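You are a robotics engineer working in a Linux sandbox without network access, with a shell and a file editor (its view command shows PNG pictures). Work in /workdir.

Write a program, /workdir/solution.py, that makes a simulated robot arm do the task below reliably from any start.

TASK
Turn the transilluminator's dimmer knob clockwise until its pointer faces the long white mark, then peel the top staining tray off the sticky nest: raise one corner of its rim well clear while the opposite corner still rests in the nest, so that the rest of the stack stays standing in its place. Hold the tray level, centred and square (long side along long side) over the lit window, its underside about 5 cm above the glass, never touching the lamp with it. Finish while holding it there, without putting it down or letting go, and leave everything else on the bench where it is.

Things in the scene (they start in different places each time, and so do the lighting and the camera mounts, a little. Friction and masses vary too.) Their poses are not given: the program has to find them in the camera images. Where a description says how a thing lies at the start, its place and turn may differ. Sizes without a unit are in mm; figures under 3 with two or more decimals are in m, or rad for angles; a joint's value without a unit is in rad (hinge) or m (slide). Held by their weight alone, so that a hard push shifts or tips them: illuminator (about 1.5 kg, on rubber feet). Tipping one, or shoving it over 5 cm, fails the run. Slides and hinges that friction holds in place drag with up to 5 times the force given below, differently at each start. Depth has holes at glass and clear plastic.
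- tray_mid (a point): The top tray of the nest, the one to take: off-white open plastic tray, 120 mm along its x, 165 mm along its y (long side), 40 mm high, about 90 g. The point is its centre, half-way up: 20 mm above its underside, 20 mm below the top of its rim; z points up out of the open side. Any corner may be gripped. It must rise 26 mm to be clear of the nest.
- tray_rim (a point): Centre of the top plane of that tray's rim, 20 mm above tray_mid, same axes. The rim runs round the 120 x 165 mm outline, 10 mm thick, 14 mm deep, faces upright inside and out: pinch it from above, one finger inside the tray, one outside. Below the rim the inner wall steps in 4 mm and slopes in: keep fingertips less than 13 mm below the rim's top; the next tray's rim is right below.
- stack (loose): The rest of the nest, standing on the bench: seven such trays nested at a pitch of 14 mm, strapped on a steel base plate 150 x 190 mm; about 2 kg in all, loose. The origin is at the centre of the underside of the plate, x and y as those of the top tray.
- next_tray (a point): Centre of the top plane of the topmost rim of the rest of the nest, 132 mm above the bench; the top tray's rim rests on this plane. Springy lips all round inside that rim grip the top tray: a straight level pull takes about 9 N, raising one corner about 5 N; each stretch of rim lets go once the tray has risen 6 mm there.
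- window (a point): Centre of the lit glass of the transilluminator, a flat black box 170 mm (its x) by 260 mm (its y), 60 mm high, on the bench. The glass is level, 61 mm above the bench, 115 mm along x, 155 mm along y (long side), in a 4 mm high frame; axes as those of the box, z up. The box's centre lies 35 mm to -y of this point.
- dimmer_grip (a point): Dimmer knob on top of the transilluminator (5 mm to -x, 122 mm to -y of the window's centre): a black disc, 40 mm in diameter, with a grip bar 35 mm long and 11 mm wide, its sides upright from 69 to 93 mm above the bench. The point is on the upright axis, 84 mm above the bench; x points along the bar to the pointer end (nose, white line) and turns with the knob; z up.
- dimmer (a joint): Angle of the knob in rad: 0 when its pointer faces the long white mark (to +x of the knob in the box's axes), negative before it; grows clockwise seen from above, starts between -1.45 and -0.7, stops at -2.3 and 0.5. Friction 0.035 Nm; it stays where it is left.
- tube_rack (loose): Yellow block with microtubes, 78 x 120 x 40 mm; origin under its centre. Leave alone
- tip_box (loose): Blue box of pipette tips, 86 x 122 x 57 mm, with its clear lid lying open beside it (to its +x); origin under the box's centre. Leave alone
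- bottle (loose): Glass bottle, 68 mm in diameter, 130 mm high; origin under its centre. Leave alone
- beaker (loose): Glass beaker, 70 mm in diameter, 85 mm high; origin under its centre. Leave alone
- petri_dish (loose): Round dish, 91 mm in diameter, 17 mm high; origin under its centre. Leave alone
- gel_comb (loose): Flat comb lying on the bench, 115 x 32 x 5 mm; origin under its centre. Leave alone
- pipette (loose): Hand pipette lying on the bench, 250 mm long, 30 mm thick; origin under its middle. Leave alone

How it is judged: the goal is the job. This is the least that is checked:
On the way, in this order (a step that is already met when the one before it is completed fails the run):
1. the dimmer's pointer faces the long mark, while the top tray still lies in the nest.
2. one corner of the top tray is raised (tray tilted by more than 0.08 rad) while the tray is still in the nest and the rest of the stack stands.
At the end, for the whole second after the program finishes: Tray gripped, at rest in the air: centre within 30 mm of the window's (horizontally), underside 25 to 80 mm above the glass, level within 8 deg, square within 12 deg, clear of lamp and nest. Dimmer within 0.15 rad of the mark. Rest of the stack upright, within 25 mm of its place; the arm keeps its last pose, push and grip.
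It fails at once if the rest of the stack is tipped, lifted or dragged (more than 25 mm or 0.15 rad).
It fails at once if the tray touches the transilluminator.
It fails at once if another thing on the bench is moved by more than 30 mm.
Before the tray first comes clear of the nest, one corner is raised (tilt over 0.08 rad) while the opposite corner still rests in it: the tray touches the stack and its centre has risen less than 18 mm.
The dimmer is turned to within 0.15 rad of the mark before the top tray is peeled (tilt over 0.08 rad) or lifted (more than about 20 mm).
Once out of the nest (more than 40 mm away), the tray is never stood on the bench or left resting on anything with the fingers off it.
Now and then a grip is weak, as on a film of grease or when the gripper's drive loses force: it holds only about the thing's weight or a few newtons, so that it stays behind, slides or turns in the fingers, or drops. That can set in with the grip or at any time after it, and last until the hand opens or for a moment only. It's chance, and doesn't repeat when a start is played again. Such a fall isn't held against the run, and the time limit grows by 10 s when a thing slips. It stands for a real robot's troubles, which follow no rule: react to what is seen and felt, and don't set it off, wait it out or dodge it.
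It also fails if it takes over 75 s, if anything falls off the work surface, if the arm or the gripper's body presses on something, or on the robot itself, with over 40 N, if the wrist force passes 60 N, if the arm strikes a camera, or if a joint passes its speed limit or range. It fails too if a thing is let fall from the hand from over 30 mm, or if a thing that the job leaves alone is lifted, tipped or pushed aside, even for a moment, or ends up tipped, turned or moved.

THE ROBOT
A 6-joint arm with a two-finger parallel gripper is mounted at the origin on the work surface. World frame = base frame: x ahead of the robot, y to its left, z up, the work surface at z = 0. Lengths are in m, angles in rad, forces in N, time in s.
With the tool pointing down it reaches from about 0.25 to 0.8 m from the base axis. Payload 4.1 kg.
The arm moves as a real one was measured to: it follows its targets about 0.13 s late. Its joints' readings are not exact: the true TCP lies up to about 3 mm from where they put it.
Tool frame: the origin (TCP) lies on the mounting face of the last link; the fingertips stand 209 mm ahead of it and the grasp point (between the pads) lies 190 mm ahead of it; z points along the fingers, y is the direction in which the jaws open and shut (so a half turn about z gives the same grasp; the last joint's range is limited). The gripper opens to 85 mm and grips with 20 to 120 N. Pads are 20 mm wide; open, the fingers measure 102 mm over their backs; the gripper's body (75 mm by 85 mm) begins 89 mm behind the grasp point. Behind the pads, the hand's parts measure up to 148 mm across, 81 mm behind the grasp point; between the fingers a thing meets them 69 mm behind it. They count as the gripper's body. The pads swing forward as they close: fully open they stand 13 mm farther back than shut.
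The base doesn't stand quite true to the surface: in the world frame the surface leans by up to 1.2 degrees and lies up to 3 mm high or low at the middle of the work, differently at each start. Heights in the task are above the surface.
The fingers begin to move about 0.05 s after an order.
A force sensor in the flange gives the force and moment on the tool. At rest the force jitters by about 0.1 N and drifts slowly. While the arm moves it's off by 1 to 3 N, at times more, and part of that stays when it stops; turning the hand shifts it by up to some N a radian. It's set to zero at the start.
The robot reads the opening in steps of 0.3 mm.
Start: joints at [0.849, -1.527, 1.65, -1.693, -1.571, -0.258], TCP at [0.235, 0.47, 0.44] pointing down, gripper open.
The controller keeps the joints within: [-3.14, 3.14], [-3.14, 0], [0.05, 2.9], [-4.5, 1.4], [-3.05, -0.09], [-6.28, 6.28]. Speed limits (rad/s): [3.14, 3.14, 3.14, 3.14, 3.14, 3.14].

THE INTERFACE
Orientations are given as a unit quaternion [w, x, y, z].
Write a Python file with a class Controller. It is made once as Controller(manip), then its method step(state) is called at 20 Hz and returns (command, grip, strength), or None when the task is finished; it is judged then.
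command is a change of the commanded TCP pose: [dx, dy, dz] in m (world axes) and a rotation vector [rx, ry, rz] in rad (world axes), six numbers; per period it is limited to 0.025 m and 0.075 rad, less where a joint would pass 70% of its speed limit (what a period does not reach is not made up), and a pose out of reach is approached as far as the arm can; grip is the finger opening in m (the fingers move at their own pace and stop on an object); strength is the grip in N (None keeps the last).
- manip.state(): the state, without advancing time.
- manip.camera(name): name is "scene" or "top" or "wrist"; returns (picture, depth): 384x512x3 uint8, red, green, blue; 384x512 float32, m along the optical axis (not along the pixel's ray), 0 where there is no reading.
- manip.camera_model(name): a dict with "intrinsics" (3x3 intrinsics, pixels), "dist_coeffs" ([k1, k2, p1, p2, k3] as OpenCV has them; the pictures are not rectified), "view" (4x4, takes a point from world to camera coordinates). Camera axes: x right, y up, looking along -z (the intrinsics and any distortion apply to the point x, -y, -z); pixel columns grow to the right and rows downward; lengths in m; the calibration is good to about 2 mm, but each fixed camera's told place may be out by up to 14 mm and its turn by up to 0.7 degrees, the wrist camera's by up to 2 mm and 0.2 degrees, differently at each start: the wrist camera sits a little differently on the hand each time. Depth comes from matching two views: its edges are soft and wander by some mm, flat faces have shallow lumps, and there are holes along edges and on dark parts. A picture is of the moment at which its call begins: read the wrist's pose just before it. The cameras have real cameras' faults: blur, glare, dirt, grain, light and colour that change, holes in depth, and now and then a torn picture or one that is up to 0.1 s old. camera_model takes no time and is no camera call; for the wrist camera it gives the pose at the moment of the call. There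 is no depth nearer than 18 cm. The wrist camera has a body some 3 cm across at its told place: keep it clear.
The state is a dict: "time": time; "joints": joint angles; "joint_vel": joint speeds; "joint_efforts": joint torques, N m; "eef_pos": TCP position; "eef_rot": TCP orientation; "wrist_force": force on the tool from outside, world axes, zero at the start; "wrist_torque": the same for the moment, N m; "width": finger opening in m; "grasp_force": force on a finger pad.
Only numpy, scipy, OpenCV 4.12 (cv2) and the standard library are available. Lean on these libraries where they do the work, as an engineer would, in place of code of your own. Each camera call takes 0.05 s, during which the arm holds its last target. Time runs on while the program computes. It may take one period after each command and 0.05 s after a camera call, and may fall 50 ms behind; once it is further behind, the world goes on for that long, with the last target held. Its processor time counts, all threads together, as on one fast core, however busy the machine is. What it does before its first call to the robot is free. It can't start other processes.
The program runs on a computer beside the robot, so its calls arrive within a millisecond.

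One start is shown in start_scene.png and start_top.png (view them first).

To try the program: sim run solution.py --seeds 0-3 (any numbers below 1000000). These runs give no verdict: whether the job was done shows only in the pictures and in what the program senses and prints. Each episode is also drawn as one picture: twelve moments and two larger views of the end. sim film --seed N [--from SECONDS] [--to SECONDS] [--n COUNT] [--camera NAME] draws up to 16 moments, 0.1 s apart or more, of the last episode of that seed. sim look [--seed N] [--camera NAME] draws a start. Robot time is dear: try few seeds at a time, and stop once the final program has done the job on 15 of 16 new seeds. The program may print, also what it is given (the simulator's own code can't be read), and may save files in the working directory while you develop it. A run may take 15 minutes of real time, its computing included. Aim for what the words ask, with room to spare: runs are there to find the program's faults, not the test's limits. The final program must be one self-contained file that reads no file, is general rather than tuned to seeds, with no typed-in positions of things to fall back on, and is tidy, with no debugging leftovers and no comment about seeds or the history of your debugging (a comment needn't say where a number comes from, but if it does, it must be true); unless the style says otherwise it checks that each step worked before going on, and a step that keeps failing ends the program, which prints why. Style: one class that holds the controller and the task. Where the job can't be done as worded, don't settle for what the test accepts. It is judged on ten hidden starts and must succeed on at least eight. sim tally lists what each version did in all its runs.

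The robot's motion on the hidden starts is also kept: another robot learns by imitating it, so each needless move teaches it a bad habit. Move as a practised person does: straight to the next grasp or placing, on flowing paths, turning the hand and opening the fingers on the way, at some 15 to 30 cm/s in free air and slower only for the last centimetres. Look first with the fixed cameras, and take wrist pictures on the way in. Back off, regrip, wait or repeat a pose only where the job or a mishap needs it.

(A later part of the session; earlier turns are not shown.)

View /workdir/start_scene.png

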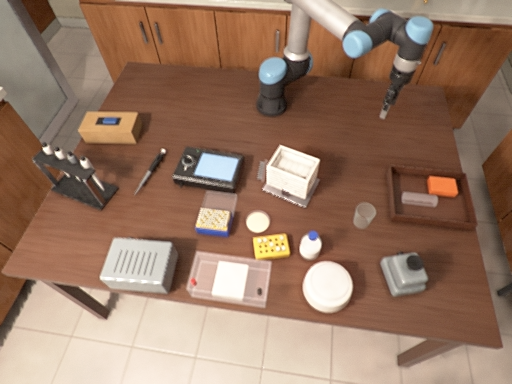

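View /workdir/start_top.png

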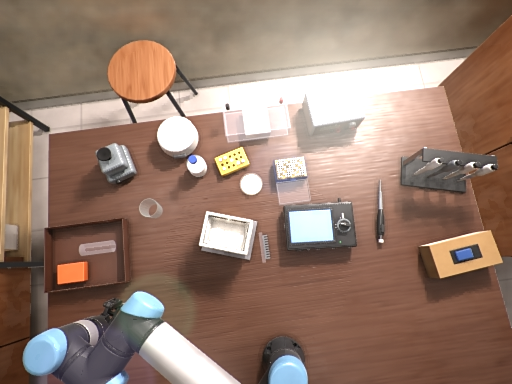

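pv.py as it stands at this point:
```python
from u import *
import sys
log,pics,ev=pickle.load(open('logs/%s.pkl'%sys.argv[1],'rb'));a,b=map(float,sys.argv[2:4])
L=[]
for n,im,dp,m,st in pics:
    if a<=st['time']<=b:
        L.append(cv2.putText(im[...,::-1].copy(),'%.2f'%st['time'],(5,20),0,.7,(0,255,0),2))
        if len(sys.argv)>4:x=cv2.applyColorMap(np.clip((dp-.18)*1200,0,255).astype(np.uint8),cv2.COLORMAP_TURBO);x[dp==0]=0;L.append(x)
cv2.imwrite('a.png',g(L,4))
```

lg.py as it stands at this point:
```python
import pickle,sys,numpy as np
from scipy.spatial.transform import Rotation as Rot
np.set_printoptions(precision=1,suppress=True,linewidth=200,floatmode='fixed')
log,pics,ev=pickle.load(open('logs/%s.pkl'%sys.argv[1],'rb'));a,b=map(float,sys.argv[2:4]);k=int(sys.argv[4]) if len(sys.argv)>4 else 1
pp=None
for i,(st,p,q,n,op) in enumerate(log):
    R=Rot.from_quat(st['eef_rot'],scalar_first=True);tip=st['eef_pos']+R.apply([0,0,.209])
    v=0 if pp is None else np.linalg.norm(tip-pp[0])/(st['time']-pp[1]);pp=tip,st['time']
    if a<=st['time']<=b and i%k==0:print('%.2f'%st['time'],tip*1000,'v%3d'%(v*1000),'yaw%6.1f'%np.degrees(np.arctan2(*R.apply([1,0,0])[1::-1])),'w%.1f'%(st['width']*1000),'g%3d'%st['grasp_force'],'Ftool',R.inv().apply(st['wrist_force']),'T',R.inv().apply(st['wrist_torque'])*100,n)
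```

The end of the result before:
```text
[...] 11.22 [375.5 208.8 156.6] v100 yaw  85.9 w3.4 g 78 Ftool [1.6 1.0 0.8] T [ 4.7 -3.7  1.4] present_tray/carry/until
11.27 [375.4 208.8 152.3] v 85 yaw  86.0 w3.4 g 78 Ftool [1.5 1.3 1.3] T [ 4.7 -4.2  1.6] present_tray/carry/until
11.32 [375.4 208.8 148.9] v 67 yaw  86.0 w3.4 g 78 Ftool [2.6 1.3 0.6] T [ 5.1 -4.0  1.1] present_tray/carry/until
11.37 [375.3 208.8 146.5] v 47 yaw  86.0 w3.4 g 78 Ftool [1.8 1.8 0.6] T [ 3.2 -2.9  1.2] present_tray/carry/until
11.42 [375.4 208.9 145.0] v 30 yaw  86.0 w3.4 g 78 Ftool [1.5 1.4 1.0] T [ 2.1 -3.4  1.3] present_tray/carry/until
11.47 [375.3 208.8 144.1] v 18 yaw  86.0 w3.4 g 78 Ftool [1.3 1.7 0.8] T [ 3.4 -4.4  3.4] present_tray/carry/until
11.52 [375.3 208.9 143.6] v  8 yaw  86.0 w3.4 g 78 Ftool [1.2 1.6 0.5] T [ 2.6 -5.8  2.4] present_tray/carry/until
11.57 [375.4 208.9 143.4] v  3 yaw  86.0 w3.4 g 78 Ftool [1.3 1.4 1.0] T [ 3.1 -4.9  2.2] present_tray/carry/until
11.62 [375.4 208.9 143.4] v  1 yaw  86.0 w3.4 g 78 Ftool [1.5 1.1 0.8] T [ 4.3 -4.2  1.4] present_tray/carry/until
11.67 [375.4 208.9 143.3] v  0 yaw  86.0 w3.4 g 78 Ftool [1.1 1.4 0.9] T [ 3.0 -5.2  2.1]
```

View /workdir/pics/film_23_1.png

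```bash
cd /workdir; python3 pv.py 3553_357 8.5 20 d; python3 lg.py 3626_70 11.3 13.3
```

View /workdir/a.png

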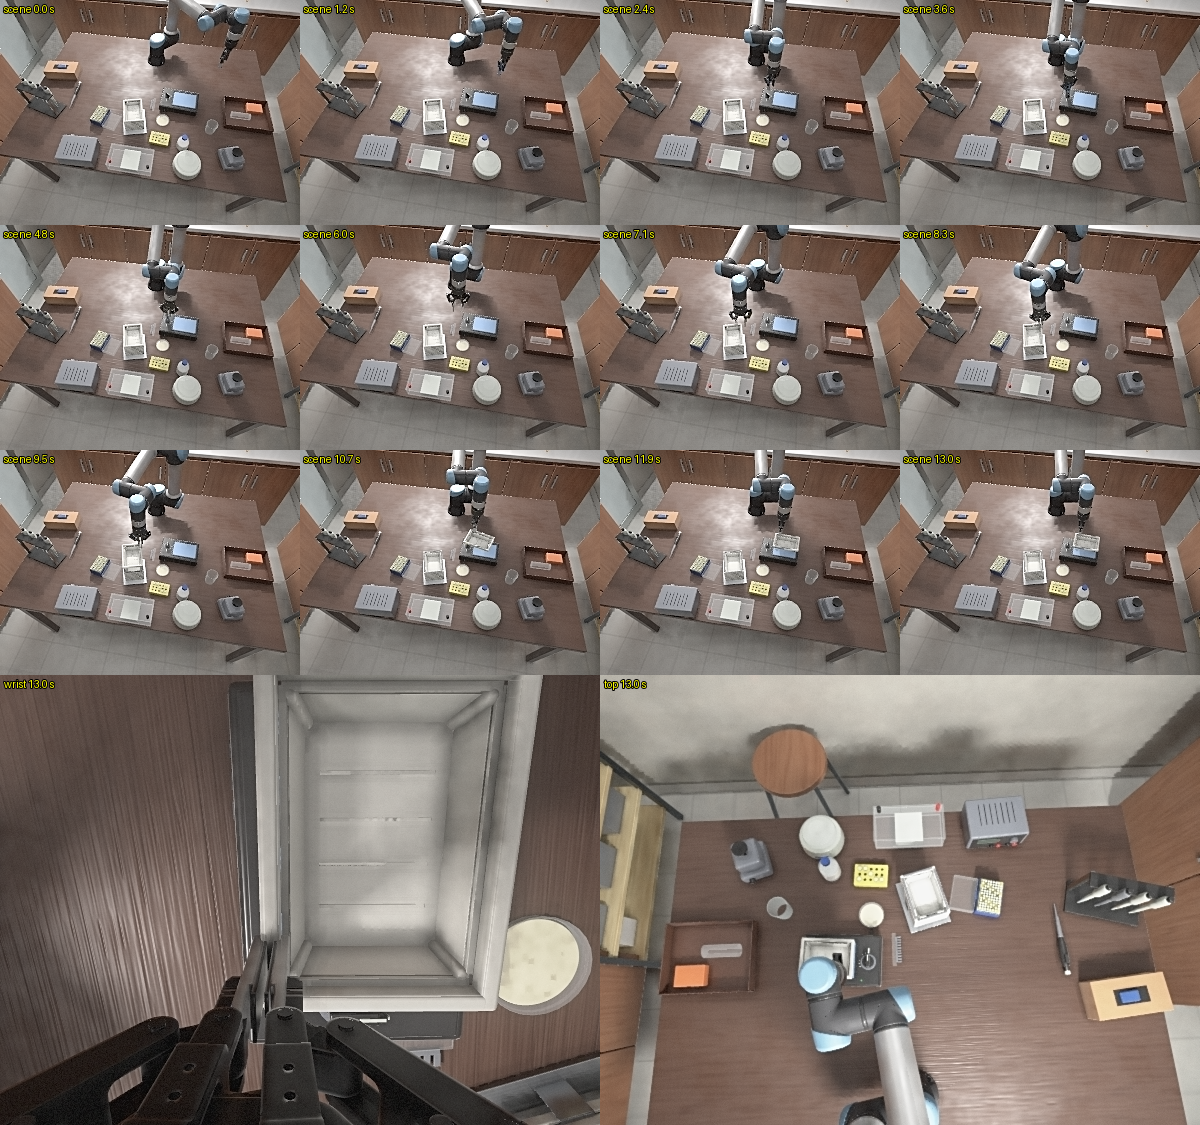

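```text
11.31 [499.4 293.9 141.6] v  3 yaw  91.4 w36.1 g  0 Ftool [ 0.0 -3.6  0.3] T [11.2 -2.3 -0.0] present_tray/close_on
11.36 [499.4 293.9 141.6] v  1 yaw  91.4 w28.6 g  0 Ftool [ 0.1 -3.7  0.2] T [12.1 -0.8 -1.1] present_tray/close_on
11.41 [499.4 293.9 141.5] v  0 yaw  91.4 w21.2 g  0 Ftool [-0.2 -3.4  0.1] T [12.2 -0.3 -0.7] present_tray/close_on
11.46 [499.4 293.9 141.5] v  0 yaw  91.4 w13.7 g  0 Ftool [-0.1 -3.2 -0.1] T [11.7  0.6 -2.3] present_tray/close_on
11.51 [499.6 293.9 141.7] v  3 yaw  91.4 w6.7 g 38 Ftool [-0.9 -5.1 -5.3] T [ 67.2 -29.9  -3.4] present_tray/close_on
11.56 [499.6 293.9 141.9] v  3 yaw  91.4 w3.4 g 78 Ftool [-0.6 -4.5 -4.7] T [ 47.5 -23.0  -3.9] present_tray/close_on
11.61 [499.6 293.9 141.9] v  0 yaw  91.4 w3.4 g 78 Ftool [-0.5 -4.6 -4.4] T [ 47.4 -22.0  -3.2] present_tray/peel/until
11.66 [499.6 293.9 141.9] v  0 yaw  91.4 w3.4 g 78 Ftool [-0.5 -4.4 -4.6] T [ 47.8 -21.0  -4.4] present_tray/peel/until
11.71 [499.5 293.9 141.9] v  0 yaw  91.4 w3.4 g 78 Ftool [-0.3 -4.2 -4.0] T [ 41.3 -18.5  -5.7] present_tray/peel/until
11.76 [499.5 293.9 141.9] v  0 yaw  91.4 w3.4 g 78 Ftool [ 0.1 -3.3 -1.1] T [10.6 -2.7 -3.5] present_tray/peel/until
11.81 [499.5 293.8 142.1] v  3 yaw  91.4 w3.4 g 78 Ftool [ 0.3 -2.1  2.1] T [-18.6   9.8  -2.5] present_tray/peel/until
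11.86 [499.4 293.8 142.6] v 10 yaw  91.4 w3.4 g 78 Ftool [ 0.2 -2.4  2.0] T [-11.3   7.1  -0.2] present_tray/peel/until
11.91 [499.4 293.8 143.6] v 20 yaw  91.4 w3.4 g 78 Ftool [ 0.0 -1.9  2.0] T [-8.5  9.3  0.6] present_tray/peel/until
11.96 [499.3 293.8 145.1] v 28 yaw  91.4 w3.4 g 78 Ftool [-0.1 -1.8  2.9] T [-8.0  6.0  0.9] present_tray/peel/until
12.01 [499.3 293.9 146.8] v 34 yaw  91.4 w3.4 g 78 Ftool [-1.1 -2.7  2.6] T [  0.7 -12.6  -1.5] present_tray/peel/until
12.06 [499.3 293.9 148.7] v 38 yaw  91.4 w3.4 g 78 Ftool [-1.4 -1.1  1.6] T [-33.3 -52.3  -5.9] present_tray/peel/until
12.11 [499.3 293.9 150.7] v 39 yaw  91.4 w3.4 g 78 Ftool [-2.2 -2.2  0.9] T [  4.3 -63.7  -5.7] present_tray/peel/until
12.16 [499.1 294.0 152.6] v 38 yaw  91.4 w3.4 g 78 Ftool [-1.9 -2.5  1.7] T [ -4.9 -67.8  -6.5] present_tray/peel/until
12.21 [499.1 294.1 154.6] v 39 yaw  91.3 w3.4 g 78 Ftool [-2.8 -2.1  0.8] T [-12.4 -67.9  -5.0] present_tray/peel/until
12.26 [499.0 294.2 156.6] v 39 yaw  91.3 w3.4 g 78 Ftool [-1.6 -2.3  1.3] T [-13.4 -64.2  -5.0] present_tray/peel/until
12.31 [498.9 294.4 158.6] v 39 yaw  91.3 w3.4 g 78 Ftool [-1.5 -1.7  1.1] T [-19.5 -37.1  -4.4] present_tray/peel/until
12.36 [498.7 294.7 160.5] v 39 yaw  91.3 w3.4 g 78 Ftool [-1.4 -1.6  1.5] T [-16.0 -33.9  -3.2] present_tray/peel/until
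12.41 [498.6 294.9 162.5] v 39 yaw  91.2 w3.4 g 78 Ftool [-1.1 -2.4  2.0] T [-15.4 -31.3  -2.9] present_tray/peel/until
12.46 [498.4 295.1 164.3] v 37 yaw  91.2 w3.4 g 78 Ftool [-1.3 -2.2  1.2] T [-15.9 -33.1  -3.3] present_tray/peel/until
12.51 [498.3 295.3 165.9] v 32 yaw  91.2 w3.4 g 78 Ftool [-0.7 -1.5  1.4] T [-17.3 -30.4  -1.7] present_tray/peel/until
12.56 [498.2 295.5 167.2] v 25 yaw  91.1 w3.4 g 78 Ftool [-1.0 -2.0  1.3] T [-15.3 -30.1  -3.9] present_tray/peel/until
12.61 [498.1 295.6 168.1] v 17 yaw  91.1 w3.4 g 78 Ftool [-1.2 -1.7  1.2] T [-17.8 -30.2  -2.3] present_tray/carry/until
12.71 [498.0 295.7 168.8] v  7 yaw  91.1 w3.4 g 78 Ftool [-1.3 -1.6  1.5] T [-14.6 -26.2  -1.1] present_tray/carry/until
12.76 [498.0 295.7 169.1] v  4 yaw  91.1 w3.4 g 78 Ftool [-1.0 -1.8  1.6] T [-11.7 -20.9  -1.8] present_tray/carry/until
12.81 [497.9 295.7 169.6] v 11 yaw  91.1 w3.4 g 78 Ftool [-0.1 -1.6  2.5] T [-14.9 -20.5  -0.7] present_tray/carry/until
12.86 [497.8 295.7 170.8] v 23 yaw  91.2 w3.4 g 78 Ftool [-0.7 -3.1  2.8] T [ 11.3 -12.3  -6.8] present_tray/carry/until
12.91 [497.6 295.9 172.8] v 39 yaw  91.2 w3.4 g 78 Ftool [ 0.3 -3.5  2.5] T [23.6 20.7  0.0] present_tray/carry/until
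12.96 [497.6 296.0 175.7] v 58 yaw  91.3 w3.4 g 78 Ftool [ 0.2 -3.0  1.8] T [21.1 19.1 -0.2] present_tray/carry/until
13.01 [497.7 296.1 179.5] v 75 yaw  91.4 w3.4 g 78 Ftool [-0.2 -2.7  1.9] T [18.2 14.4 -2.1] present_tray/carry/until
13.06 [497.7 296.2 183.9] v 87 yaw  91.4 w3.4 g 78 Ftool [ 0.5 -2.9  1.5] T [15.2 10.8 -0.7] present_tray/carry/until
13.16 [498.1 296.2 192.1] v 82 yaw  91.5 w3.4 g 78 Ftool [ 0.7 -3.0  1.4] T [11.4  8.3 -0.6] present_tray/carry/until
13.21 [497.9 296.1 195.8] v 74 yaw  91.6 w3.4 g 78 Ftool [-0.1 -3.0  2.0] T [14.6  4.5 -0.3] present_tray/carry/until
13.26 [498.2 295.5 200.0] v 84 yaw  91.6 w3.4 g 78 Ftool [ 0.2 -3.1  1.0] T [ 7.4 -0.7 -1.5] present_tray/carry/until
```

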